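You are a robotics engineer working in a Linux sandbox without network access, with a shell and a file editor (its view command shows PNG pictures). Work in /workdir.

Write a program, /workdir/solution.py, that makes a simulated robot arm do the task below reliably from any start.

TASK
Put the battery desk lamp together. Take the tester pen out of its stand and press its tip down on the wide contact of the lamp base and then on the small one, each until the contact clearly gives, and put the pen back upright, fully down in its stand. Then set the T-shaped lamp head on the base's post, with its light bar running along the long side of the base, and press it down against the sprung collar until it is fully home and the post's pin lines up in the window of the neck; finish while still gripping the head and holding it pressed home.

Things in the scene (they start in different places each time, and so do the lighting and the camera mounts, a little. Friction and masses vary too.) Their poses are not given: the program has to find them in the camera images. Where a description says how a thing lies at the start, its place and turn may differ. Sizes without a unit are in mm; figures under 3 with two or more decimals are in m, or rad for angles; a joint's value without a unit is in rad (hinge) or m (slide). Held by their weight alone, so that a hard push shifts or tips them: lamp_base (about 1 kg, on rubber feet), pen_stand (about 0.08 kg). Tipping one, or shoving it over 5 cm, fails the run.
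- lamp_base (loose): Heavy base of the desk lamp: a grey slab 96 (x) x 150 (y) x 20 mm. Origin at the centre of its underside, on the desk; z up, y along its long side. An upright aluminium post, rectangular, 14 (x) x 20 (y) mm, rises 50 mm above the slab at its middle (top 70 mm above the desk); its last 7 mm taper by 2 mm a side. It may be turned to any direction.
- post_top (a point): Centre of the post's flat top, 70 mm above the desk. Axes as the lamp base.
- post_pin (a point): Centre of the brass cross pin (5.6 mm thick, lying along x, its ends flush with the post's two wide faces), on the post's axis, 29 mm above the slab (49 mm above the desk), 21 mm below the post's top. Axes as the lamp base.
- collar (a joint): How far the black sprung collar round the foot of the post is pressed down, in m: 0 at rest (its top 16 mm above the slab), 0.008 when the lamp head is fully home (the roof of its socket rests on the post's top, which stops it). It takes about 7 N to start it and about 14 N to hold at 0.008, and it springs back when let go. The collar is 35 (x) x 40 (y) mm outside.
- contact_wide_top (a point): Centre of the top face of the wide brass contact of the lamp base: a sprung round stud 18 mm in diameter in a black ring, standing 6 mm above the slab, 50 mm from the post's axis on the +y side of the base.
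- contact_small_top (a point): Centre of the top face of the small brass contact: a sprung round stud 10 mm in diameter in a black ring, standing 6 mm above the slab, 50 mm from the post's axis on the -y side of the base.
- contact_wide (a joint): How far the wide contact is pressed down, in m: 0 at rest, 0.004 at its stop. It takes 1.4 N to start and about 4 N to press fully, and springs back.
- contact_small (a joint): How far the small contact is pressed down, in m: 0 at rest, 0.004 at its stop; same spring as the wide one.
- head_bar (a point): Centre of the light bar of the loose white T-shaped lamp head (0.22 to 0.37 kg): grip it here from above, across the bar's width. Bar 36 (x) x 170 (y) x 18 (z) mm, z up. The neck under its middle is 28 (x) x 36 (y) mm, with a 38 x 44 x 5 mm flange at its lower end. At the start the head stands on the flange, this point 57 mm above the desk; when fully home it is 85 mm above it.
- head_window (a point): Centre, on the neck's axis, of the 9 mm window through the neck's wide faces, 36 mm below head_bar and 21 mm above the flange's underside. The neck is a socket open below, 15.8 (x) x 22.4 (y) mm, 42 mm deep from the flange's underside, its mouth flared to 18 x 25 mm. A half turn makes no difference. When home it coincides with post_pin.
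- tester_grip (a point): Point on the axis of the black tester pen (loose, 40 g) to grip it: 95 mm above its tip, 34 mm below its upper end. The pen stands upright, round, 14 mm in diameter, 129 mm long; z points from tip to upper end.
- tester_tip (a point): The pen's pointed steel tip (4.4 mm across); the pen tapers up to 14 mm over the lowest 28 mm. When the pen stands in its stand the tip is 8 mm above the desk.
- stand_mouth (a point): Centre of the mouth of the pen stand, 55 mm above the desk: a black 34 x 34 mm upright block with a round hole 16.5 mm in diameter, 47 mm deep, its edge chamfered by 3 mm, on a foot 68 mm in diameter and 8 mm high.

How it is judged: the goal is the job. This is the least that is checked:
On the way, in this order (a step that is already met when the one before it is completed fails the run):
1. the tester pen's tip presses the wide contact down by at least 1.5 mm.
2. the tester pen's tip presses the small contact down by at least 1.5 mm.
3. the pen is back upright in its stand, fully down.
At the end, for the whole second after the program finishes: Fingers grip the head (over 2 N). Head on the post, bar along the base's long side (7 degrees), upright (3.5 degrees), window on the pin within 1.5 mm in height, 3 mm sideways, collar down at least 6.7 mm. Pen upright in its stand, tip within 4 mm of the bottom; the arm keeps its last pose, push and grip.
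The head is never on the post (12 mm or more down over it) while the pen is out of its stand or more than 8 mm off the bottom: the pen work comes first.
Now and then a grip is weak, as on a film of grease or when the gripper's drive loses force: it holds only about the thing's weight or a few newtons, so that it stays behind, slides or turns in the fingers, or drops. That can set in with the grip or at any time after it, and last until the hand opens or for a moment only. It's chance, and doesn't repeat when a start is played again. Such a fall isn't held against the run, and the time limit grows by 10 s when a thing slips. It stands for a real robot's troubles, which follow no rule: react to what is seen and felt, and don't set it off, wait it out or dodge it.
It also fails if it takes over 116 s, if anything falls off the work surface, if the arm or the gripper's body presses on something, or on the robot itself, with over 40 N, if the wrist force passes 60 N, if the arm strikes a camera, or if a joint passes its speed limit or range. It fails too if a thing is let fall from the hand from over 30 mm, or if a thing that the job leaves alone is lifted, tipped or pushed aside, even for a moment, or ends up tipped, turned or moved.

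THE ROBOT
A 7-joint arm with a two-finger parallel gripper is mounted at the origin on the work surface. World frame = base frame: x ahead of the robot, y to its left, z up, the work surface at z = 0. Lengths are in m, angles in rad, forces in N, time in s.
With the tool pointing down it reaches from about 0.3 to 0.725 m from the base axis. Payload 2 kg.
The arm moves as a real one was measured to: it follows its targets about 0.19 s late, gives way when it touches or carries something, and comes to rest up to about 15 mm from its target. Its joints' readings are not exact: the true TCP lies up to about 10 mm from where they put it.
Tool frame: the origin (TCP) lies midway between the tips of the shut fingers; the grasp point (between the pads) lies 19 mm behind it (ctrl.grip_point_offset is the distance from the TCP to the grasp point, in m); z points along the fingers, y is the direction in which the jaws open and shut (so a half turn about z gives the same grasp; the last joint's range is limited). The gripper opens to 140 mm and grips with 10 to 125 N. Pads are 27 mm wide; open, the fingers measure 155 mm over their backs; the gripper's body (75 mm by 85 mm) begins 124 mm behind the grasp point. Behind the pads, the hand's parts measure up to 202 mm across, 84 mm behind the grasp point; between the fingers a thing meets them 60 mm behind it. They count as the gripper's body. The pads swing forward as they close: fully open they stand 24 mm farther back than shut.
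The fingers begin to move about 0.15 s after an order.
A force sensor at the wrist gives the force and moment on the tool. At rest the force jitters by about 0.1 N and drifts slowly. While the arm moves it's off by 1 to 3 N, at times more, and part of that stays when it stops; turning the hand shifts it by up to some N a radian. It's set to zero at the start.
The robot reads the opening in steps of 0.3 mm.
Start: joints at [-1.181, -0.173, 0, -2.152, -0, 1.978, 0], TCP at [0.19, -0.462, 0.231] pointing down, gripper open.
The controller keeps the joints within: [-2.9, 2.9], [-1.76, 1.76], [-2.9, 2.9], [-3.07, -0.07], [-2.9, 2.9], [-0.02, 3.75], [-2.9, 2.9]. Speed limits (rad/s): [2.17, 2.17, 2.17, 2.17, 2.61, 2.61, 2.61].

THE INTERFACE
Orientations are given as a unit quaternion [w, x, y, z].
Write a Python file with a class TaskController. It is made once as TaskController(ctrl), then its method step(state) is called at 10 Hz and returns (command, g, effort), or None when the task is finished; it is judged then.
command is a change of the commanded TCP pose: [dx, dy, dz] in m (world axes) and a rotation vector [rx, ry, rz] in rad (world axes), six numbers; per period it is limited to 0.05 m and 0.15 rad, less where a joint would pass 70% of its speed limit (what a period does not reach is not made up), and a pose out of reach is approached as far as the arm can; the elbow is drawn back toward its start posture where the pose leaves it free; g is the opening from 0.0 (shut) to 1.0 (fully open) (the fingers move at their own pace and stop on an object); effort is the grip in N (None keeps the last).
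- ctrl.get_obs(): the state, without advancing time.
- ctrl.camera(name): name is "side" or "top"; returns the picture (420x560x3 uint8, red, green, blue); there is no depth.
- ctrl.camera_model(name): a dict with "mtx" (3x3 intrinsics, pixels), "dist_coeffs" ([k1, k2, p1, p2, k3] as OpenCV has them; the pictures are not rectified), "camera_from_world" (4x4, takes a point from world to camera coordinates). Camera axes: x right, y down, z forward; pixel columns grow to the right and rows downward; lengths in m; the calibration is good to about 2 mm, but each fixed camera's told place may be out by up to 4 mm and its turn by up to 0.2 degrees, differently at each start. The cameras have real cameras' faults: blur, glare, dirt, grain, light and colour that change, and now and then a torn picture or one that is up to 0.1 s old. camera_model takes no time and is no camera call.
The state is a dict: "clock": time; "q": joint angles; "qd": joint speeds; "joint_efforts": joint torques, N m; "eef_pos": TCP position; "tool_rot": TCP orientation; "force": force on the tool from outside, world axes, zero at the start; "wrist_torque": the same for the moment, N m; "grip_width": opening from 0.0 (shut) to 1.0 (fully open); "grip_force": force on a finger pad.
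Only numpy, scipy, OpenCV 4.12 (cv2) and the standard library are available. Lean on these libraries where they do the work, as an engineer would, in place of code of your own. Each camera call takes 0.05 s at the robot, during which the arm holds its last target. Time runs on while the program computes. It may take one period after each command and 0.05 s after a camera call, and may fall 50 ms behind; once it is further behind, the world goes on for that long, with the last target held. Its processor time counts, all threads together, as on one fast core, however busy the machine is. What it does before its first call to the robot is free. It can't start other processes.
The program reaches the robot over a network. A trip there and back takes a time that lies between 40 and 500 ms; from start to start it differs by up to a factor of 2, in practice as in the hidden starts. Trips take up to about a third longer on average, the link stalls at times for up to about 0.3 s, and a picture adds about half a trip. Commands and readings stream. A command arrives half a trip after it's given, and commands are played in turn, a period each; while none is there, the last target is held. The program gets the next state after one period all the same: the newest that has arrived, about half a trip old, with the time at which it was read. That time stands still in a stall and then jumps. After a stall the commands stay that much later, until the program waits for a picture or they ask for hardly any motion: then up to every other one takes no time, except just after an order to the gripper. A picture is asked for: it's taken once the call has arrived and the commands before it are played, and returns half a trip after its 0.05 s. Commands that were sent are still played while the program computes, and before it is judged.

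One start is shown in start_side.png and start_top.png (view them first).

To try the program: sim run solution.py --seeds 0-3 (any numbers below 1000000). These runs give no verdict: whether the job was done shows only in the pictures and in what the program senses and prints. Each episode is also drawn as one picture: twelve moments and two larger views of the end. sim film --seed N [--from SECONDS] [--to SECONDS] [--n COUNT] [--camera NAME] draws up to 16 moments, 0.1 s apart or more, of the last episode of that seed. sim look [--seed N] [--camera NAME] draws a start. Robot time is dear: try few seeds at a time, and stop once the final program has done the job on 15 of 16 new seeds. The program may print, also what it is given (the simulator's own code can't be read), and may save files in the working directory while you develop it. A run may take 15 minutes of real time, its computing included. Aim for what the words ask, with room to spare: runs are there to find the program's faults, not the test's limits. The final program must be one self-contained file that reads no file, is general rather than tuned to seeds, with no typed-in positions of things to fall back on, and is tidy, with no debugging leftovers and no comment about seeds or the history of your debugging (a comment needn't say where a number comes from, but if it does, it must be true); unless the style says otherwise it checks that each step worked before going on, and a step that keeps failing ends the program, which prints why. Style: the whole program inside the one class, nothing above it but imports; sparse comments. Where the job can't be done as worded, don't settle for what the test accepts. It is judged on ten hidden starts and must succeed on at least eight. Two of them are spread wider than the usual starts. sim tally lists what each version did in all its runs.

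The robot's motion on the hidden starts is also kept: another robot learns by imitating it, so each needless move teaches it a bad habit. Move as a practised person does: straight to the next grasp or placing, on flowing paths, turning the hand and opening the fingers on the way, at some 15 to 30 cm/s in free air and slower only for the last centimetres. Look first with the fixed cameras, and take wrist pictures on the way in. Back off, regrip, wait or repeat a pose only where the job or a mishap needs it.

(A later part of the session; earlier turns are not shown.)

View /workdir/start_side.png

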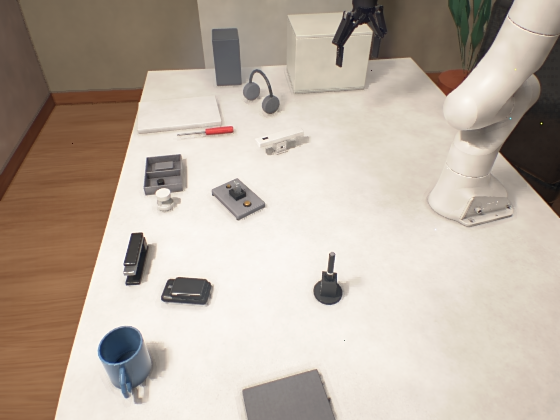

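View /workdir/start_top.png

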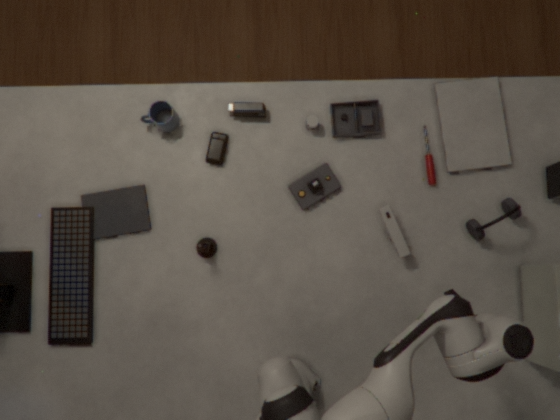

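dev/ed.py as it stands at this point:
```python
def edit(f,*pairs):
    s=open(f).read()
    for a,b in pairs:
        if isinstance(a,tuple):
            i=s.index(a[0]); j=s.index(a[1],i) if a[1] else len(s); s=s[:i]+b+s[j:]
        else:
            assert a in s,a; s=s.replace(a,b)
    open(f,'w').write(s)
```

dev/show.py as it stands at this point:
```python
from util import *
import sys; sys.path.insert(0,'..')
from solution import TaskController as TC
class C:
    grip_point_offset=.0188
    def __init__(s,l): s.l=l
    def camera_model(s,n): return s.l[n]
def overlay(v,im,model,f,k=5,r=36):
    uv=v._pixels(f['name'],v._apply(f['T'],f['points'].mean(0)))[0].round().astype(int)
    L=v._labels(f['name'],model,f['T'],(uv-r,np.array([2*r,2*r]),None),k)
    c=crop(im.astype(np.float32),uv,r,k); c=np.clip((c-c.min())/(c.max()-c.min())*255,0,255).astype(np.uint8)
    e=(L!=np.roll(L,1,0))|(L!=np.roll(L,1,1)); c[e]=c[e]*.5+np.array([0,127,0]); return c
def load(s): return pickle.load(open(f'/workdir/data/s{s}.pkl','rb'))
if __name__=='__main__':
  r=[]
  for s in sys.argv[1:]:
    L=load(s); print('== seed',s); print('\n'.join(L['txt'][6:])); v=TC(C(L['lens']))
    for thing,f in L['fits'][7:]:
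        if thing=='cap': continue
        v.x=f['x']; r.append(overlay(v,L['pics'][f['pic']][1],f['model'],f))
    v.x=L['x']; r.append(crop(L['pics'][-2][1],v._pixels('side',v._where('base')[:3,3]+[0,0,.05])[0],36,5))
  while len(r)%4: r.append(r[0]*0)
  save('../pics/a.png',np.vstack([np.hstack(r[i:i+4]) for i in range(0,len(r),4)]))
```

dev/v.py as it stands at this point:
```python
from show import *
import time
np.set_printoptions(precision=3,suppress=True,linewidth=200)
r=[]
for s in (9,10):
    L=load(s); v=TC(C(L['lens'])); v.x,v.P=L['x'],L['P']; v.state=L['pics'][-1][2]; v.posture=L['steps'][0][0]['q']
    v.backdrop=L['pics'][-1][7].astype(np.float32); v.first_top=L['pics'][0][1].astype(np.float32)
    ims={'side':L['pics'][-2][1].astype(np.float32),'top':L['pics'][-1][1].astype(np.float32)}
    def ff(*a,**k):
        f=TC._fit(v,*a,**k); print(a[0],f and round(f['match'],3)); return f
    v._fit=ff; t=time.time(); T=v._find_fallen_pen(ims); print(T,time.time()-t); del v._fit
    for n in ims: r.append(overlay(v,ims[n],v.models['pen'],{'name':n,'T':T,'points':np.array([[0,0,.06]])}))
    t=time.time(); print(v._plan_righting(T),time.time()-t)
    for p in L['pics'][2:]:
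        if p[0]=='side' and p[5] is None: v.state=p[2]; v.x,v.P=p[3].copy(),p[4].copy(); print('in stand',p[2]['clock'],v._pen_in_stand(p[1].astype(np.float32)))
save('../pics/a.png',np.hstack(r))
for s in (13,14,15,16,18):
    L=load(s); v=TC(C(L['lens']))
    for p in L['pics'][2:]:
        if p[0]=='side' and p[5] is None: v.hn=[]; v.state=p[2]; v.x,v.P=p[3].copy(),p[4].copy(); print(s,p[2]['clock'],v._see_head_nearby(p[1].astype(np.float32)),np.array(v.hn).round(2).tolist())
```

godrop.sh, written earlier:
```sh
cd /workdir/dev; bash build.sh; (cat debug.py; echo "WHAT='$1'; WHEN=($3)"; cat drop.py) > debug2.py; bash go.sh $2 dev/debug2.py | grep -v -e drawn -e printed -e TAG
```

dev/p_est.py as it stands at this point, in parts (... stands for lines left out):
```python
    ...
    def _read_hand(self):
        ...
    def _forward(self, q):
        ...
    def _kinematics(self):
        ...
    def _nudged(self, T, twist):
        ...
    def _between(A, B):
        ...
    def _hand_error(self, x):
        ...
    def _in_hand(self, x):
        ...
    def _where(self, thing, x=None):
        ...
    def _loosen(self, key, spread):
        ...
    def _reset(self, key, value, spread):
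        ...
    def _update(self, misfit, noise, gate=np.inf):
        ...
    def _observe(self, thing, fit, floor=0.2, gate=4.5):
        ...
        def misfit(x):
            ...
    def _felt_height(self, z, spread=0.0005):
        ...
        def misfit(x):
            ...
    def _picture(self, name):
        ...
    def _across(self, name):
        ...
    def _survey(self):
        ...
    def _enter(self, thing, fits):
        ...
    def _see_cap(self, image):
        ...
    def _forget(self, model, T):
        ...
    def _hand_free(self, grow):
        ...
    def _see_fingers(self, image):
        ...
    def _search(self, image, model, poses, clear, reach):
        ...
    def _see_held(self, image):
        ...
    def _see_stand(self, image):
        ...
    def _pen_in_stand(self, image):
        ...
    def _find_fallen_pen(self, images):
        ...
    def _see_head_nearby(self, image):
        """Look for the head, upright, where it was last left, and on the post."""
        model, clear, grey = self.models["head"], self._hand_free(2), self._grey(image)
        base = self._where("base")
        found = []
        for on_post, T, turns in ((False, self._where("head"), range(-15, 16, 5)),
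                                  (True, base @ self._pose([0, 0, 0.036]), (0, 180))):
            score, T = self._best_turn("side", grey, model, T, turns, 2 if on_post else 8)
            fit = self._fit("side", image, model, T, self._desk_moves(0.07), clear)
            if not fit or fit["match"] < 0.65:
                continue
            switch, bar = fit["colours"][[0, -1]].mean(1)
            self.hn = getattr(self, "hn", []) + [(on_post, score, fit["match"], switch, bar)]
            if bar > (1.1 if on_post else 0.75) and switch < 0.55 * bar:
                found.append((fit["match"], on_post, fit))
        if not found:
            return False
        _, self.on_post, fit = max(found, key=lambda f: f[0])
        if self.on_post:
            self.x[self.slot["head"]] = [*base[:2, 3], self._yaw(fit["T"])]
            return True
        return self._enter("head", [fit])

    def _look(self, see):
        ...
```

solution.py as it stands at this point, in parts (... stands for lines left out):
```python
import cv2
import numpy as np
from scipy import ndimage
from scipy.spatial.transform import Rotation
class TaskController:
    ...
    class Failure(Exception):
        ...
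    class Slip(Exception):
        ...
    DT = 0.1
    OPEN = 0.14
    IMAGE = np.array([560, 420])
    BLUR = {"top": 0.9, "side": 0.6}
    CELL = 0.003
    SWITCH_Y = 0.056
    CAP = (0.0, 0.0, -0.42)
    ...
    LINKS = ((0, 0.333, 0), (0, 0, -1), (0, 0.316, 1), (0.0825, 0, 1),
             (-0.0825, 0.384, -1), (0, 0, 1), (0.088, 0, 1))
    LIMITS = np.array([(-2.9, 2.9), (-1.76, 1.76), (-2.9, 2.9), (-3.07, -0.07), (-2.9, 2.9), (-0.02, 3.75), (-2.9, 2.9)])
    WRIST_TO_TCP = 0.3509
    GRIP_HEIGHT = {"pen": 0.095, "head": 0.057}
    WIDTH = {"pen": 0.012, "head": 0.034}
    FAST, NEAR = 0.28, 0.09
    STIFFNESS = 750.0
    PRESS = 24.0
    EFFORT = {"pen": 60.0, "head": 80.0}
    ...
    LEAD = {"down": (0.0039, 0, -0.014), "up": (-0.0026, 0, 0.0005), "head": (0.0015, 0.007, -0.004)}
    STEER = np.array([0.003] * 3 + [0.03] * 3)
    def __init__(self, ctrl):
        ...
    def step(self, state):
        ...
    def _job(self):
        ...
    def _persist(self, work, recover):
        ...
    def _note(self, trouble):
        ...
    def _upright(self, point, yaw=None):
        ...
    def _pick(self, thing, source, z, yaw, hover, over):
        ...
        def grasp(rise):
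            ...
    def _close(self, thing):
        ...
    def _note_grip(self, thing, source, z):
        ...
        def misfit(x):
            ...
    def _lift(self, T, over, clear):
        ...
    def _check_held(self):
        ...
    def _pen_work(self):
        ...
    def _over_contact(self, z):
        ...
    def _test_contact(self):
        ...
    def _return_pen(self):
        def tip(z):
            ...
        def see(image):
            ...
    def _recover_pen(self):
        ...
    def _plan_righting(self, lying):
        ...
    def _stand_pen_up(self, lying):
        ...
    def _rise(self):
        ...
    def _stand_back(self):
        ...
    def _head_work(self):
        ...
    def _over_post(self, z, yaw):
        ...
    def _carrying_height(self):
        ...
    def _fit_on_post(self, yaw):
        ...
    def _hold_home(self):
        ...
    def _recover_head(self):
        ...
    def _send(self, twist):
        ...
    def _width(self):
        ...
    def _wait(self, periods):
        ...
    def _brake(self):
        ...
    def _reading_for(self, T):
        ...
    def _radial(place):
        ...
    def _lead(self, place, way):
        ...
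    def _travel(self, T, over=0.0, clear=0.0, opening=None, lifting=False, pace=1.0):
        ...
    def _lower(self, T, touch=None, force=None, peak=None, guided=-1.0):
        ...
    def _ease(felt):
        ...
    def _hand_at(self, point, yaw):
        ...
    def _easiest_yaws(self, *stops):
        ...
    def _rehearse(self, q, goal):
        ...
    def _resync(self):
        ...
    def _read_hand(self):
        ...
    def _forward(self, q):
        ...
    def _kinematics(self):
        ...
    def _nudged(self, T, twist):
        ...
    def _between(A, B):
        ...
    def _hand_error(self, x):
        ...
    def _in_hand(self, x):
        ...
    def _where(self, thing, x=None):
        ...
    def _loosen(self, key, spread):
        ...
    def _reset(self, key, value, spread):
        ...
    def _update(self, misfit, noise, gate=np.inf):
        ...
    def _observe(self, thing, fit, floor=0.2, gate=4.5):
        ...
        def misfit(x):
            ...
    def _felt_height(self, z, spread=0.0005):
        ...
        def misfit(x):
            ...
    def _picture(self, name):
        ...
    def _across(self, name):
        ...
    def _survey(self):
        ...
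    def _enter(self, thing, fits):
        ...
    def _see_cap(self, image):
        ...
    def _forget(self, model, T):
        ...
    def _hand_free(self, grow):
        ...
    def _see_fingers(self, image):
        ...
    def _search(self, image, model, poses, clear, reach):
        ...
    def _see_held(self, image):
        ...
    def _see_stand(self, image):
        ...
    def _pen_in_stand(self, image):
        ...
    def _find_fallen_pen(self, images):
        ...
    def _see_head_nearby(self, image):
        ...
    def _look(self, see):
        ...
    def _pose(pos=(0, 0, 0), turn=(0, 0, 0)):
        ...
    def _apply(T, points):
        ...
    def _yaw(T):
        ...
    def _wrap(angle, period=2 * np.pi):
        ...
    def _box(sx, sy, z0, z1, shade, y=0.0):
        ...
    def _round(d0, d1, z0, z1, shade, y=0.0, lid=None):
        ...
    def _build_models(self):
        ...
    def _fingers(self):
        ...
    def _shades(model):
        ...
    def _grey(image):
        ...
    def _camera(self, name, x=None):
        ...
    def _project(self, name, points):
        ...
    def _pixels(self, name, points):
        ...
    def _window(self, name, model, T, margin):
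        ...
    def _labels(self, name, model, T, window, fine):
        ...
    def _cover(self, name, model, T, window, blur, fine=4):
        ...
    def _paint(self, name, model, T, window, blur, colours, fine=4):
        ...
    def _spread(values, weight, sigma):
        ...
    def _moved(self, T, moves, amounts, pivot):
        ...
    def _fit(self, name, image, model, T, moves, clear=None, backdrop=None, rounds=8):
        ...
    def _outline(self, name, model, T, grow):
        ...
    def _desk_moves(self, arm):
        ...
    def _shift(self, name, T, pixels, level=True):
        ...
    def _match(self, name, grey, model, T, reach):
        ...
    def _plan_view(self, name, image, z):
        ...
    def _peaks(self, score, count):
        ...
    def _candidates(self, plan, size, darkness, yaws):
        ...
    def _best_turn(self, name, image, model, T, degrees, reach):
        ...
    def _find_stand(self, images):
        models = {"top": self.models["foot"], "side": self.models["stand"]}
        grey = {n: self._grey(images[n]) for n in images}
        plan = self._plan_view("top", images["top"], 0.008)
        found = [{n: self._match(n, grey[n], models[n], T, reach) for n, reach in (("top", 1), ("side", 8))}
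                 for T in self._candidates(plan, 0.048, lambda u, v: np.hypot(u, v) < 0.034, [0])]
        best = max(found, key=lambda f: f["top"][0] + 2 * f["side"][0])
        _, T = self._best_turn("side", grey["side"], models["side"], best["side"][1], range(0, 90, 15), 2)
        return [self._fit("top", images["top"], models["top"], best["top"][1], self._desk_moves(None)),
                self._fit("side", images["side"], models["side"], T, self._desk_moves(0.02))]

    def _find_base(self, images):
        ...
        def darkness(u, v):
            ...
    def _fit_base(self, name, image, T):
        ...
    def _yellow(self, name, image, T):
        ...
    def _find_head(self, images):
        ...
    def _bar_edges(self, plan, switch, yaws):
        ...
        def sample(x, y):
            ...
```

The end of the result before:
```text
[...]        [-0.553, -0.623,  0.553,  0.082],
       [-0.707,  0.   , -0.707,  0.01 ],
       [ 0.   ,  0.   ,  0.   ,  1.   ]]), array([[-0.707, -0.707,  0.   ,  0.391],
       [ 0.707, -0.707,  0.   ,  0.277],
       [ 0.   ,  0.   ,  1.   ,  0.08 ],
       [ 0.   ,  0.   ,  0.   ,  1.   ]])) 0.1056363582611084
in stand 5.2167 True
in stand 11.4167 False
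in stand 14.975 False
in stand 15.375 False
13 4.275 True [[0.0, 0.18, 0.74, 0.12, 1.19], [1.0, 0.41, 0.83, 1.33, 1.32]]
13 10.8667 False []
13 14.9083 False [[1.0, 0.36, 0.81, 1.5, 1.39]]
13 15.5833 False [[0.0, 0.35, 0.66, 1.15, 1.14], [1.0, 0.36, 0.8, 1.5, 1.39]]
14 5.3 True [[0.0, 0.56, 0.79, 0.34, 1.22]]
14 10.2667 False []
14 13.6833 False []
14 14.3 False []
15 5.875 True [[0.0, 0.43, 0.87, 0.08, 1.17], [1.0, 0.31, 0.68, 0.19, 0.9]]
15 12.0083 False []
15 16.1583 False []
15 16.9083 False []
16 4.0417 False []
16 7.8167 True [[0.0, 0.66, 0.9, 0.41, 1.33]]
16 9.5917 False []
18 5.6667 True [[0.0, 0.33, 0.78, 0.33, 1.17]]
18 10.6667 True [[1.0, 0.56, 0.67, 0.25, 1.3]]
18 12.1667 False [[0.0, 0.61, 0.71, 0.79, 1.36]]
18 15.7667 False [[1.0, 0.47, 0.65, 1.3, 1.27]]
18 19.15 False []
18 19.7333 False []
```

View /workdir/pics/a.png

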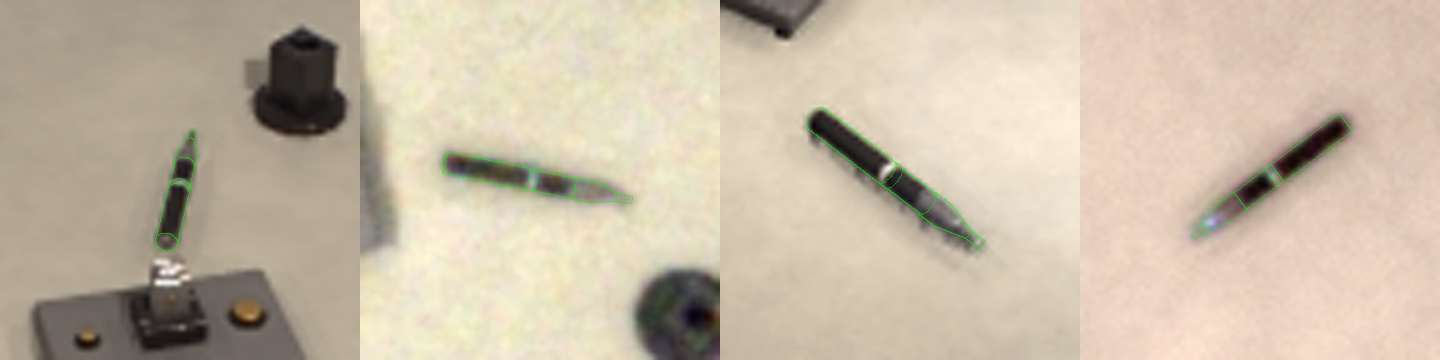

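```bash
cd /workdir/dev; python3 - <<'E'
from ed import edit
edit('p_est.py',('            self.hn = getattr(self, "hn", []) + [(on_post, score, fit["match"], switch, bar)]\n',''),("            score, T = self._best_turn","            _, T = self._best_turn"),
("self._desk_moves(0.07), clear)","self._desk_moves(0.07), clear, self.backdrop if on_post else None)"),("bar > (1.1 if on_post else 0.75)","bar > 0.75"))
E
bash godrop.sh pen 19-21 0.9,1.6;  python3 show.py 19 20 21 | cut -c1-170 | grep -v '^    '| head -120; ls -t ../pics | head -4
```

```text
seed 19: ran (39.66 s, 1.5 s of it while the program computed)
  peaks (forces smoothed over 0.04 s; joint_speed as a share of its limit): {'wrist_N': 21.68, 'joint_speed': 0.24}
    drop after 1.494060424114232
    8.3 s: the grip on the pen is weak
seed 20: ran (68.7 s, 2.2 s of it while the program computed)
  peaks (forces smoothed over 0.04 s; joint_speed as a share of its limit): {'wrist_N': 22.78, 'joint_speed': 0.53}
    drop after 1.0478104654237557
    8.3 s: the pen has left the fingers
    50.4 s: the pen caught on its stand
seed 21: ran (67.46 s, 2.3 s of it while the program computed)
  peaks (forces smoothed over 0.04 s; joint_speed as a share of its limit): {'wrist_N': 21.87, 'joint_speed': 0.44}
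    drop after 1.2136336197857258
    8.4 s: the pen has left the fingers
    28.3 s: the pen caught on its stand
3 run
== seed 19
0.7 obs cap top True m 0.91 r_mm [-8.97 -3.02] sig 1.78 sd [0.44 0.58]
4.2 obs hand side True m 0.97 r_mm [-1.19 -4.74] sig 1.16 sd [0.37 0.82]
4.6 obs cap top True m 0.98 r_mm [-2.61  0.71] sig 0.78 sd [0.28 0.31]
6.0 lower 1.3s False err [-0.19 -0.87 -3.78 -4.86  1.27 -8.2 ] 
6.6 grip pen 11.89 58.30 [ 0.16 -1.13 -0.27 -1.15] held [-0.94 -0.   -0.23  0.02 -1.14  0.  ]
8.3 lower 0.7s False err [ 1.68  1.42 -5.66 13.76 -6.1  -4.73] 
8.3 !!!!!! the grip on the pen is weak
8.8 lower 0.0s False err [  0.28   1.69  -0.68  16.33  -7.85 -13.54] 
9.4 grip pen 11.89 58.44 [ -0.98  -3.8    0.75 -15.9 ] held [ -1.84  -0.03   0.77   0.31 -14.7    0.  ]
12.4 obs held side True m 0.98 r_mm [-0.88 -0.12 -0.2 ] sig 0.44 sd [0.3  0.88 1.15]
15.1 lower 2.7s True err [-0.63  3.07 -5.19 26.69  1.94 -6.81] 
15.1 felt 22.50 None [-0.31] 0.18
17.1 obs held side True m 0.95 r_mm [ 0.83  0.84 -0.3 ] sig 0.67 sd [0.41 1.26 1.95]
19.4 lower 2.2s True err [ -0.26   1.25  -5.66  21.99   3.99 -12.61] 
19.4 felt 22.50 None [0.16] 0.10
22.4 obs held side True m 0.96 r_mm [1.96 2.85 0.55] sig 1.28 sd [0.57 1.9  1.95]
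22.4 obs stand side True m 0.97 r_mm [-2.08 -0.27  0.15] sig 0.21 sd [0.46 0.87 1.08]
24.1 lower 1.6s True err [ 0.61  0.19 -8.37 -0.14 -1.62  1.29] 
28.7 obs hand side True m 0.95 r_mm [-2.15  0.9 ] sig 0.78 sd [0.31 0.64]
29.8 lower 1.1s False err [ 2.41  4.09 -2.59 14.44  6.25 -9.15] 
30.4 grip head 33.11 81.97 [  1.73  -2.33   0.34 -21.82] held [ -1.74   0.01   0.03  -0.05 -21.54   0.  ]
33.4 obs held side True m 0.86 r_mm [-0.01 -1.06  0.24] sig 0.54 sd [0.54 0.63 0.52]
36.9 lower 3.6s True err [ -0.3    0.93  -4.29 -12.     4.88  17.75] 
== seed 20
0.6 obs cap top True m 0.97 r_mm [-4.65  2.85] sig 1.22 sd [0.29 0.34]
4.0 obs hand side True m 0.94 r_mm [-1.55 -5.3 ] sig 1.19 sd [0.52 1.  ]
4.4 obs cap top True m 0.98 r_mm [-2.69  2.74] sig 1.03 sd [0.24 0.3 ]
5.6 lower 1.2s False err [  1.08   1.33  -4.97   8.66  -7.06 -10.94] 
6.1 grip pen 11.89 58.29 [ -1.94  -3.74  -0.56 -12.03] held [ -0.81  -0.04   0.12   0.34 -11.06   0.  ]
8.3 !!!!!! the pen has left the fingers
9.7 obs stand side True m 0.98 r_mm [-2.02  2.77 -2.65] sig 0.40 sd [ 1.47  1.3  12.53]
12.9 obs stand side True m 0.97 r_mm [ 0.15 -2.42 -0.02] sig 0.24 sd [0.4  1.   1.15]
20.7 lower 3.4s True err [-0.59  0.83 -7.33 15.54 -8.52 -2.68] 
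27.9 obs held side True m 0.94 r_mm [ 2.17  2.07 -0.61] sig 0.74 sd [0.52 0.99 1.13]
27.9 obs stand side True m 0.98 r_mm [-0.38 -0.16  1.04] sig 0.17 sd [0.43 0.78 1.31]
30.1 lower 2.1s True err [ -2.14  -0.29  -6.77 -20.26  19.73  10.51] 
34.1 obs hand side True m 0.95 r_mm [ 1.5  -0.17] sig 0.74 sd [0.49 0.95]
34.6 obs cap top True m 0.98 r_mm [0.2  2.09] sig 0.51 sd [0.24 0.3 ]
35.8 lower 1.2s False err [ 3.28  1.21 -6.22 -4.72  1.34  9.19] 
36.3 grip pen 11.89 59.07 [-1.92 -0.66 -0.93 -1.64] held [-0.51  0.03 -0.54 -0.24 -1.52  0.  ]
39.8 obs held side True m 0.97 r_mm [-3.15  3.52  0.07] sig 1.45 sd [0.44 2.58 2.41]
42.1 lower 2.3s True err [-2.59 -0.81 -7.37 -3.42  5.96 -5.97] 
42.1 felt 22.50 None [1.87] 0.90
44.2 obs held side True m 0.97 r_mm [-0.2   2.12 -1.45] sig 1.17 sd [0.49 1.57 1.57]
46.5 lower 2.3s True err [ -2.42   0.03  -6.35 -13.85   7.11   5.42] 
46.5 felt 22.50 None [0.85] 0.53
49.5 obs held side True m 0.96 r_mm [-1.06  1.33 -0.04] sig 0.65 sd [0.52 2.12 2.49]
49.5 obs stand side True m 0.98 r_mm [ 0.98  0.31 -1.04] sig 0.20 sd [0.41 0.88 1.23]
50.4 lower 0.9s True err [ -3.42  -2.16 -52.78 -11.76  13.43   8.03] 
50.4 !!!!!! the pen caught on its stand
52.0 obs held side True m 0.95 r_mm [2.   0.9  1.42] sig 1.87 sd [0.62 2.19 2.18]
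52.0 obs stand side True m 0.98 r_mm [-0.24  0.28  1.1 ] sig 0.18 sd [0.43 0.87 1.32]
54.0 lower 2.0s True err [ -0.73  -0.8   -7.13 -20.59  16.19  10.29] 
58.5 obs hand side True m 0.96 r_mm [-2.92 -1.67] sig 1.07 sd [0.29 0.43]
59.5 lower 1.0s False err [ 1.65  2.04 -7.18  5.32  2.89 -7.98] 
60.0 grip head 34.81 33.31 [-0.3  -1.67 -1.11  0.84] held [ 0.74 -0.01 -0.48  0.06  0.8   0.  ]
62.7 obs held side True m 0.69 r_mm [ 3.1  -0.92 -0.87] sig 1.80 sd [0.94 1.77 1.35]
66.1 lower 3.4s True err [-1.23 -0.76 -5.13 -1.83  8.9   9.48] 
== seed 21
0.6 obs cap top True m 0.89 r_mm [-4.25 -0.56] sig 0.82 sd [0.6  0.52]
3.7 obs hand side True m 0.91 r_mm [-5.75 10.85] sig 3.48 sd [0.53 2.12]
4.1 obs cap top True m 0.99 r_mm [-4.39 -4.77] sig 1.70 sd [0.23 0.19]
5.5 lower 1.4s False err [-0.98  0.12 -7.46 -4.66  2.68 -8.63] 
6.0 grip pen 12.73 37.89 [ 0.69 -0.78 -0.18  1.55] held [-1.14  0.01 -0.27 -0.06  1.39  0.  ]
8.4 !!!!!! the pen has left the fingers
9.8 obs stand side True m 0.97 r_mm [-2.15 -0.36 -0.59] sig 0.23 sd [0.47 0.85 1.68]
13.6 obs stand side True m 0.97 r_mm [-0.16  0.14  0.59] sig 0.09 sd [0.41 0.81 1.2 ]
20.4 lower 2.5s True err [ -0.64   0.74 -14.98   5.96  -5.86   0.47] 
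27.4 obs held side True m 0.91 r_mm [  3.8  -14.9   -1.48] sig 3.17 sd [0.55 1.26 1.52]
27.4 obs stand side True m 0.98 r_mm [-0.1   0.08 -0.15] sig 0.03 sd [0.41 0.84 1.08]
28.3 lower 0.9s True err [ -8.07  -1.35 -52.19 -20.52  23.76  12.21] 
28.3 !!!!!! the pen caught on its stand
30.1 obs held side True m 0.91 r_mm [ 1.74 -1.15 -0.43] sig 1.32 sd [0.55 1.11 1.34]
30.1 obs stand side True m 0.97 r_mm [ 0.08 -0.62 -0.08] sig 0.06 sd [0.45 0.82 1.28]
32.1 lower 2.0s True err [  0.72   0.31  -4.95 -16.53  10.71   0.95] 
36.3 obs hand side True m 0.88 r_mm [-0.25 13.28] sig 3.29 sd [0.79 3.15]
36.6 obs cap top True m 0.99 r_mm [-1.38  0.05] sig 0.40 sd [0.22 0.19]
37.9 lower 1.3s False err [  0.08  -0.72  -6.87 -21.98  12.38  17.41] 
38.4 grip pen 12.73 35.92 [  0.58   0.77  -0.08 -15.96] held [  0.97  -0.01  -0.18   0.09 -14.56   0.  ]
41.4 obs held side True m 0.91 r_mm [-2.12 -1.45 -6.12] sig 1.96 sd [0.68 2.24 3.7 ]
43.5 lower 2.1s True err [-1.    2.85 -5.81 16.72  1.3  -4.88] 
43.5 felt 22.50 None [0.31] 0.17
45.5 obs held side True m 0.92 r_mm [ 1.56  1.57 -6.87] sig 1.76 sd [0.75 2.6  4.28]
47.6 lower 2.1s True err [ -0.58   0.89  -5.29  17.98   2.43 -12.57] 
47.6 felt 22.50 None [-0.21] 0.13
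50.5 obs held side True m 0.91 r_mm [ 4.35  2.67 -3.59] sig 2.00 sd [0.83 3.62 3.39]
50.5 obs stand side True m 0.97 r_mm [-0.93 -1.01  0.82] sig 0.19 sd [0.45 0.91 1.61]
52.4 lower 1.9s True err [-0.31  0.51 -7.21 -1.89 -0.77  5.46] 
57.0 obs hand side True m 0.94 r_mm [-6.82 -7.86] sig 2.87 sd [0.37 0.88]
58.0 lower 1.0s False err [ 2.17  2.27 -4.63  8.21  5.76 -0.96] 
58.5 grip head 34.81 35.82 [-0.06 -2.13 -0.88  9.65] held [ 1.22 -0.01 -0.65  0.05  9.52  0.  ]
61.4 obs held side True m 0.64 r_mm [-1.88 -2.31 -0.49] sig 1.21 sd [0.75 0.97 0.71]
64.8 lower 3.4s True err [ 0.87 -0.47 -4.54 -2.28  3.67 12.23] 
a.png
film_52_21.png
film_52_20.png
film_52_19.png
```

View /workdir/pics/film_52_21.png

```bash
cd /workdir/dev; python3 show.py 21 >/dev/null; cat > v.py <<'E'
from show import *
np.set_printoptions(precision=1,suppress=True,linewidth=200)
for s,a,b in((20,48.6,50.6),(19,28,30.4),(19,12,15.2),(20,3.3,6.2)):
    L=load(s);S=L['steps']; v=TC(C(L['lens'])); print(s); c0=None
    for st,c,o,h,T in S:
        if a<=st['clock']<=b:
            if c0 is None: c0=c; print(c[:3,3],st['q'])
            v.state=st; print('%.1f'%st['clock'],v._between(c0,c)*1e3,v._between(c0,v._read_hand())*1e3,st['q'][[0,2,4,6]]*1e3)
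E
python3 v.py
```

View /workdir/pics/a.png

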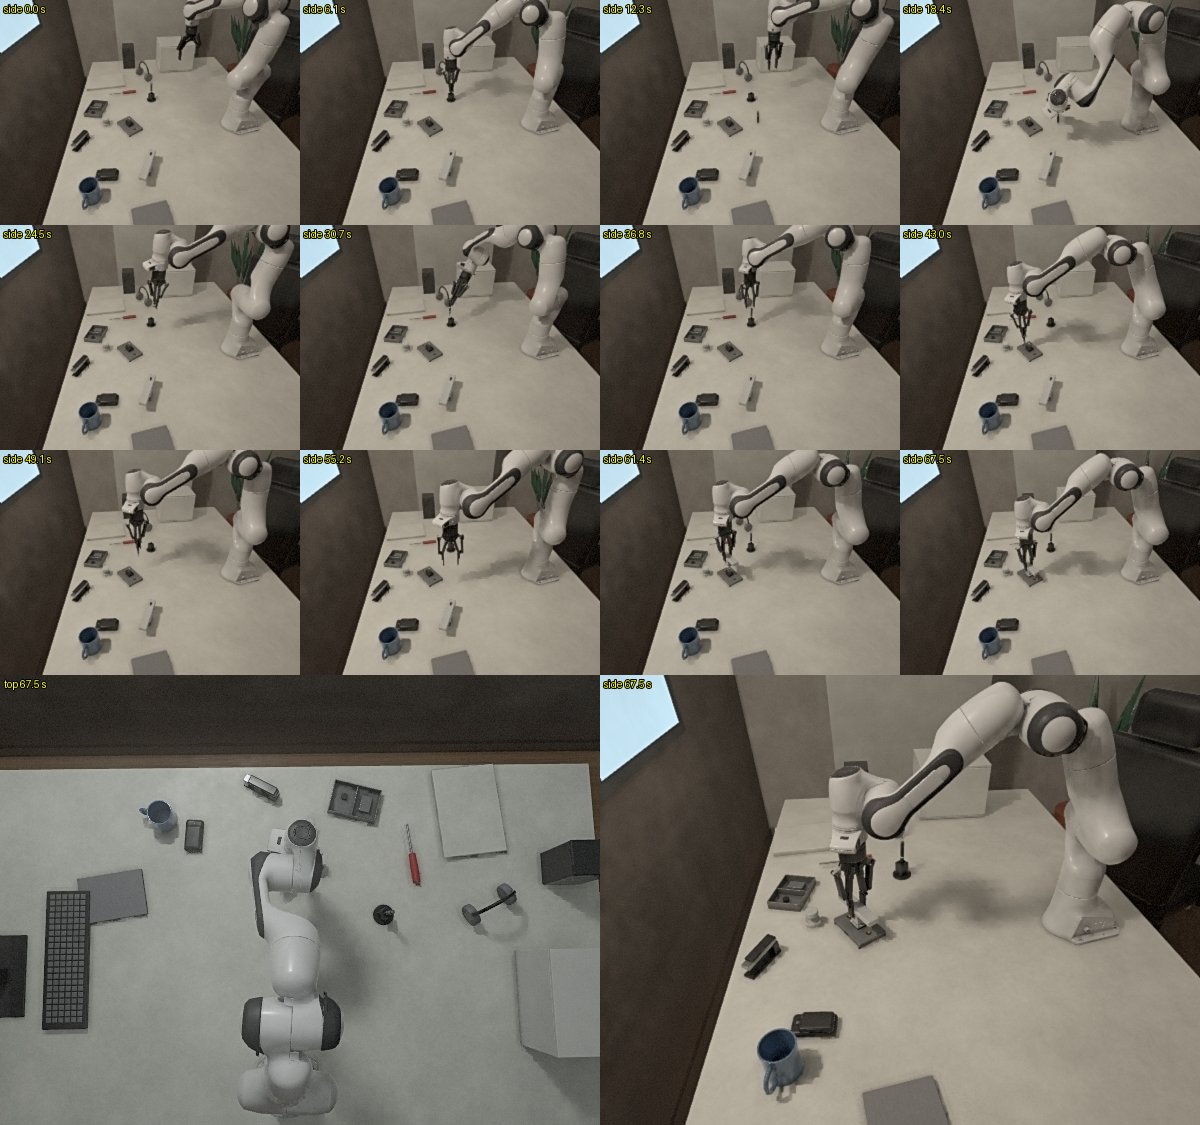

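```text
20
[ 0.5 -0.4  0.2] [-0.4  0.2 -0.2 -1.9  0.   2.1 -2.4]
48.6 [0. 0. 0. 0. 0. 0.] [-21.7  89.6  17.6 -13.4  -3.3 -15.4] [ -367.6  -193.2    44.7 -2427.3]
48.7 [ 0.3 -2.3 -1.5 -0.1 -0.2 -0.1] [-18.8  63.4  17.2 -14.2  -3.8 -16.1] [ -401.6  -196.8    56.9 -2466.9]
48.8 [ 0.4 -2.5 -1.7 -0.1 -0.2 -0.1] [-15.8  37.7  14.4 -15.1  -4.1 -16.8] [ -436.6  -197.2    68.9 -2503.2]
48.9 [ 0.4 -2.5 -1.7 -0.1 -0.2 -0.1] [-13.9  21.3   9.9 -16.   -3.2 -17.3] [ -458.3  -197.2    76.3 -2524.9]
49.0 [ 0.4 -2.5 -1.7 -0.1 -0.2 -0.1] [-12.1   6.8   2.8 -17.1  -0.3 -17.5] [ -476.9  -196.8    82.1 -2542.6]
49.1 [-2.6 -4.8 -5.2 -4.   1.9 -6.3] [ -9.7  -2.1  -4.6 -17.3   3.7 -16.7] [ -491.3  -191.4    83.6 -2551.4]
49.7 [ -4.2  -5.7 -12.2  -5.6   2.8  -8.8] [ -2.   -2.4  -5.5 -11.   -0.6 -10.7] [ -513.2  -164.3    83.6 -2552.2]
49.8 [ -4.8  -6.1 -21.2  -6.2   3.1  -9.8] [ -2.1  -2.5  -5.5 -10.8  -0.5 -10.9] [ -513.7  -164.     83.6 -2552.2]
49.9 [ -5.   -6.2 -30.2  -6.4   3.3 -10.2] [ -2.2  -2.6  -5.5 -10.7  -0.5 -11. ] [ -514.   -163.8    83.6 -2552.2]
50.0 [ -5.1  -6.3 -39.2  -6.5   3.3 -10.4] [ -2.6  -2.9  -6.   -9.9  -0.3 -12. ] [ -516.2  -162.4    83.6 -2552.2]
50.1 [ -5.1  -6.3 -48.2  -6.6   3.3 -10.4] [ -3.9  -3.6  -8.4  -7.1   2.  -14.1] [ -521.2  -159.2    83.6 -2552.2]
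50.2 [ -5.1  -6.3 -55.5  -6.6   3.3 -10.5] [ -6.   -3.5 -13.7  -1.6   7.5 -16.1] [ -527.5  -154.5    83.6 -2552.2]
50.3 [ -5.8  -7.1 -61.2  -6.6   3.3 -10.5] [ -7.2  -3.4 -21.8   2.2  10.9 -17.5] [ -533.7  -148.6    83.6 -2552.2]
50.4 [ -8.4  -5.1 -61.   -2.2   9.1 -10.4] [ -6.7  -4.  -27.5   2.5   9.7 -18.1] [ -538.8  -143.1    83.6 -2552.2]
50.5 [-10.1  -3.7 -58.4   0.8  13.  -10.4] [ -6.1  -4.4 -27.5   2.8   7.  -18.7] [ -543.5  -138.5    83.6 -2552.2]
50.6 [-10.9  -3.2 -50.7   2.1  14.8 -10.4] [ -5.9  -4.8 -27.8   3.4   4.6 -19.5] [ -548.5  -133.8    83.6 -2552.2]
19
[0.5 0.3 0.1] [ 0.3  0.3  0.3 -1.9 -0.1  2.2  1.8]
28.0 [0. 0. 0. 0. 0. 0.] [-13.6 -13.1  26.2   7.7  17.1   6.5] [ 254.3  299.  -108.1 1789.6]
28.1 [0. 0. 0. 0. 0. 0.] [-12.7  -9.5  11.8   6.6  21.2   7.2] [ 270.6  286.4 -113.6 1796.2]
28.2 [ 3.   2.9 -3.5  4.4 -1.  -0.5] [-12.2  -6.5   1.4   6.1  24.6   7.9] [ 285.5  274.3 -115.5 1799.7]
28.8 [  5.2   4.1 -10.5   6.1  -1.5  -0.7] [-6.5 -4.7 -2.5 -2.2 15.   9.1] [ 335.1  225.  -115.5 1800.4]
28.9 [  6.1   4.5 -19.5   6.8  -1.6  -0.8] [-6.5 -4.7 -2.6 -2.7 14.8  9.2] [ 336.5  223.6 -115.5 1800.4]
29.0 [  6.4   4.7 -28.5   7.1  -1.7  -0.8] [-6.5 -4.8 -2.6 -2.8 14.8  9.1] [ 336.8  223.2 -115.5 1800.4]
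29.1 [  6.5   4.8 -36.7   7.2  -1.7  -0.9] [-5.9 -5.  -2.7 -3.1 13.5  8.7] [ 339.3  220.2 -115.5 1800.4]
29.2 [  6.6   4.8 -43.2   7.2  -1.7  -0.9] [-4.4 -4.6 -4.1 -2.5 10.6  8.4] [ 344.8  213.9 -115.5 1800.4]
29.3 [  6.6   4.8 -48.    7.2  -1.7  -0.9] [-2.8 -4.  -8.4 -1.8  8.6  8.2] [ 352.   205.8 -115.5 1800.4]
29.4 [  7.9   6.5 -50.9   7.3  -1.7  -0.9] [ -1.4  -3.2 -17.   -1.2   8.4   8.1] [ 361.2  195.5 -115.5 1800.4]
29.5 [  8.7   7.5 -50.9   7.3  -1.7  -0.9] [ -0.5  -2.5 -26.9  -1.1   9.9   8. ] [ 369.6  186.  -115.5 1800.4]
29.6 [  9.1   8.1 -50.9   7.3  -1.7  -0.9] [  0.3  -2.1 -35.6  -1.3  11.    7.9] [ 377.1  177.5 -115.5 1800.4]
29.7 [  9.3   8.4 -50.9   7.3  -1.7  -0.9] [  0.8  -1.9 -41.8  -1.7  11.4   7.9] [ 383.1  170.6 -115.5 1800.4]
29.8 [  9.3   8.4 -50.9   7.3  -1.7  -0.9] [  1.4  -1.7 -48.3  -2.8  11.3   8.3] [ 391.3  161.8 -115.5 1800.4]
29.9 [  9.3   8.4 -50.9   7.3  -1.7  -0.9] [  1.6  -1.4 -51.4  -4.1  10.7   9. ] [ 397.7  155.5 -115.5 1800.4]
30.0 [  9.3   8.4 -50.9   7.3  -1.7  -0.9] [  1.9  -1.2 -52.7  -5.8   9.6  10.1] [ 404.4  149.4 -115.5 1800.4]
30.1 [  9.3   8.4 -50.9   7.3  -1.7  -0.9] [  2.5  -0.8 -52.4  -7.1   7.7  10.7] [ 410.6  143.6 -115.1 1800.4]
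30.2 [  9.3   8.4 -50.9   7.3  -1.7  -0.9] [  3.2  -0.3 -51.8  -7.1   6.1  10.2] [ 416.   138.5 -113.4 1800.4]
30.3 [  9.3   8.4 -50.9   7.3  -1.7  -0.9] [  3.6   0.1 -51.5  -7.1   5.1   8.8] [ 421.8  132.6 -110.7 1800.4]
19
[ 0.7 -0.   0.1] [-0.1  0.4  0.1 -1.6 -0.1  2.   1.3]
12.6 [0. 0. 0. 0. 0. 0.] [-8.9  0.7  7.1  9.5  8.   1.9] [-149.   134.6  -79.7 1297.2]
12.7 [ 0.3  0.1 -9.   0.4 -0.1  0.8] [-8.9  0.9  7.1  9.4  8.   2.1] [-148.4  134.3  -79.7 1297.2]
12.8 [  0.4   0.1 -17.2   0.6  -0.2   1.2] [-8.9  0.9  7.1  9.4  8.   2.1] [-148.3  134.2  -79.7 1297.2]
12.9 [  0.4   0.1 -23.6   0.6  -0.2   1.3] [-9.   0.7  6.8  9.   8.5  1.9] [-147.4  133.   -79.7 1297.2]
13.0 [  0.4   0.1 -28.4   0.7  -0.2   1.3] [-9.4  0.4  4.8  8.2 11.   1.8] [-144.6  129.8  -79.7 1297.2]
13.1 [  0.4   0.1 -31.2   0.7  -0.2   1.4] [-8.4  0.3 -0.4  7.6 12.4  1.9] [-140.   124.7  -79.7 1297.2]
13.2 [  1.4   0.7 -31.5   0.7  -0.2   1.4] [-6.6  0.3 -8.   7.4 13.   2.1] [-135.2  119.4  -79.7 1297.2]
13.3 [  1.7   1.1 -31.8   0.7  -0.2   1.4] [ -5.2   0.2 -16.7   7.2  14.    2.3] [-130.5  114.   -79.6 1297.2]
13.4 [  1.7   1.4 -33.9   0.7  -0.2   1.4] [ -4.5   0.  -24.6   6.7  15.5   2.4] [-126.1  108.8  -79.7 1297.2]
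13.5 [  1.7   1.8 -34.2   0.7  -0.2   1.4] [ -4.1  -0.2 -29.9   5.8  16.4   2.5] [-122.3  104.4  -79.6 1297.2]
13.6 [  1.6   2.1 -34.5   0.7  -0.2   1.4] [ -3.9  -0.4 -32.8   4.7  16.9   2.7] [-118.7  100.4  -79.6 1297.2]
13.7 [  1.4   2.4 -34.8   0.7  -0.2   1.4] [ -3.5  -0.5 -33.6   2.9  16.4   3.2] [-114.    95.7  -79.7 1297.2]
13.8 [  1.4   2.7 -35.1   0.7  -0.2   1.4] [ -3.1  -0.3 -33.6   1.3  15.4   3.9] [-110.    92.   -79.7 1297.2]
13.9 [  1.4   3.1 -35.4   0.7  -0.2   1.4] [ -2.8  -0.2 -33.7  -0.1  14.9   4.6] [-106.4   88.7  -79.7 1297.2]
14.0 [  1.4   3.5 -37.4   0.7  -0.2   1.4] [ -2.7  -0.2 -34.   -1.6  14.7   5.1] [-102.7   85.1  -79.6 1297.2]
14.1 [  1.4   4.  -39.5   0.7  -0.2   1.4] [ -2.6  -0.3 -34.3  -3.   14.7   5.5] [ -99.3   81.8  -79.6 1297.2]
14.2 [  1.3   4.4 -41.6   0.7  -0.2   1.4] [ -2.7  -0.3 -34.7  -4.5  14.7   5.9] [ -95.8   78.3  -79.7 1297.2]
14.3 [  1.2   4.9 -43.6   0.7  -0.2   1.4] [ -2.7  -0.3 -34.9  -5.5  14.8   6.2] [ -93.2   75.8  -79.7 1297.2]
14.4 [  1.1   5.3 -45.7   0.7  -0.2   1.4] [ -2.6  -0.2 -35.6  -6.9  14.5   6.8] [ -89.6   72.4  -79.7 1297.2]
14.5 [  1.1   5.7 -47.6   0.7  -0.2   1.4] [ -2.6  -0.1 -37.   -7.9  14.3   7.5] [ -86.6   69.6  -79.6 1297.2]
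14.6 [  1.1   5.7 -49.3   0.7  -0.2   1.4] [ -2.6   0.1 -38.5  -8.9  14.2   8. ] [ -83.6   66.7  -79.5 1297.2]
14.7 [  1.1   5.7 -50.8   0.7  -0.2   1.4] [ -2.6   0.2 -39.1  -9.7  13.8   8.2] [ -80.7   63.9  -79.1 1297.2]
14.8 [  1.1   5.7 -52.3   0.7  -0.2   1.4] [ -2.5   0.3 -39.7 -10.2  13.2   8.3] [ -78.2   61.4  -78.5 1297.2]
14.9 [  1.1   5.7 -53.6   0.7  -0.2   1.4] [ -2.6   0.4 -40.5 -10.9  12.5   8.4] [ -75.4   58.5  -77.9 1297.2]
15.0 [  1.1   5.7 -54.8   0.7  -0.2   1.4] [ -2.6   0.4 -41.4 -11.3  12.    8.3] [ -73.    55.9  -77.3 1297.2]
15.1 [ -2.2   5.8 -54.5   0.9   7.    1.4] [ -2.6   0.4 -41.8 -11.6  11.5   8. ] [ -71.    53.7  -76.6 1297.2]
15.2 [ -4.4   5.9 -51.9   1.1  11.9   1.4] [ -2.5   0.4 -41.8 -11.8  11.4   7.6] [ -69.1   51.5  -75.7 1297.2]
20
[ 0.5 -0.4  0.2] [-0.9  0.3  0.2 -1.7 -0.1  2.   0.6]
3.4 [0. 0. 0. 0. 0. 0.] [-36.3   7.1  26.7   7.5 -17.   30. ] [-852.1  191.1  -58.5  588.3]
3.5 [0. 0. 0. 0. 0. 0.] [-22.5   9.6  17.2  11.2 -14.2  25.2] [-833.2  191.   -66.   612.8]
3.6 [ 1.  -1.2 -3.5 -3.4 -3.4  0.4] [-12.4  11.5   6.   17.2  -8.5  20. ] [-816.3  187.6  -71.1  631.8]
4.5 [  1.4  -1.7 -10.5  -4.8  -4.7   0.5] [-3.6  4.5 -2.5 10.6 -3.5 11.3] [-779.2  151.5  -72.2  641.9]
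4.6 [  1.6  -1.9 -19.5  -5.4  -5.3   0.6] [-3.6  4.4 -2.5 10.5 -3.5 11.2] [-779.2  151.4  -72.2  641.9]
4.7 [  1.7  -2.  -28.5  -5.6  -5.5   0.6] [-3.7  4.4 -2.5 10.5 -3.3 11.2] [-779.   151.1  -72.2  641.9]
4.8 [  1.7  -2.  -37.5  -5.7  -5.6   0.6] [-4.1  4.1 -3.  10.  -2.1 10.7] [-776.8  148.3  -72.2  641.9]
4.9 [  1.7  -2.  -46.5  -5.7  -5.6   0.6] [-4.   3.3 -5.4  9.1 -1.  10.3] [-772.6  143.1  -72.2  641.9]
5.0 [  1.7  -2.  -54.4  -5.7  -5.6   0.6] [ -2.6   1.9 -11.5   7.5  -1.2  10.1] [-767.1  136.6  -72.2  641.9]
5.1 [  2.1  -1.8 -60.6  -5.7  -5.6   0.6] [ -1.7   1.  -19.3   7.   -0.9  10.2] [-762.5  131.2  -72.2  641.9]
5.2 [  2.2  -1.5 -65.   -5.7  -5.6   0.6] [ -1.3   0.5 -29.2   6.9   0.1  10.3] [-757.6  125.2  -72.2  641.9]
5.3 [  2.4  -1.3 -67.2  -5.7  -5.6   0.6] [ -1.2   0.2 -40.1   6.8   1.4  10.5] [-752.5  119.   -72.2  641.9]
5.4 [  2.4  -1.3 -67.2  -5.7  -5.6   0.6] [ -1.2   0.  -47.8   6.6   2.2  10.6] [-748.8  114.4  -72.2  641.9]
5.5 [  2.5  -1.1 -67.2  -5.7  -5.6   0.6] [ -1.3  -0.1 -56.3   6.1   3.3  10.9] [-744.2  108.9  -72.2  641.9]
5.6 [  2.5  -1.1 -67.2  -5.7  -5.6   0.6] [ -1.3  -0.1 -62.2   5.3   4.1  11.5] [-740.   104.2  -72.2  641.9]
5.7 [  2.5  -1.1 -67.2  -5.7  -5.6   0.6] [ -1.3  -0.1 -66.    4.2   5.   12. ] [-735.9   99.9  -72.2  641.9]
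5.8 [  2.5  -1.1 -67.2  -5.7  -5.6   0.6] [ -1.3  -0.2 -67.6   2.9   5.9  12.4] [-732.1   95.9  -72.2  641.9]
5.9 [  2.5  -1.1 -67.2  -5.7  -5.6   0.6] [ -1.3  -0.6 -67.7   1.    6.4  12.7] [-728.4   92.   -72.2  641.9]
6.0 [  2.5  -1.1 -67.2  -5.7  -5.6   0.6] [ -1.3  -0.9 -67.8  -0.5   7.1  12.9] [-725.3   88.7  -72.2  641.9]
6.1 [ -0.1   0.9 -66.9  -1.3   0.1   0.6] [ -1.3  -1.3 -67.7  -2.1   7.5  13. ] [-722.3   85.4  -72.2  641.9]
```

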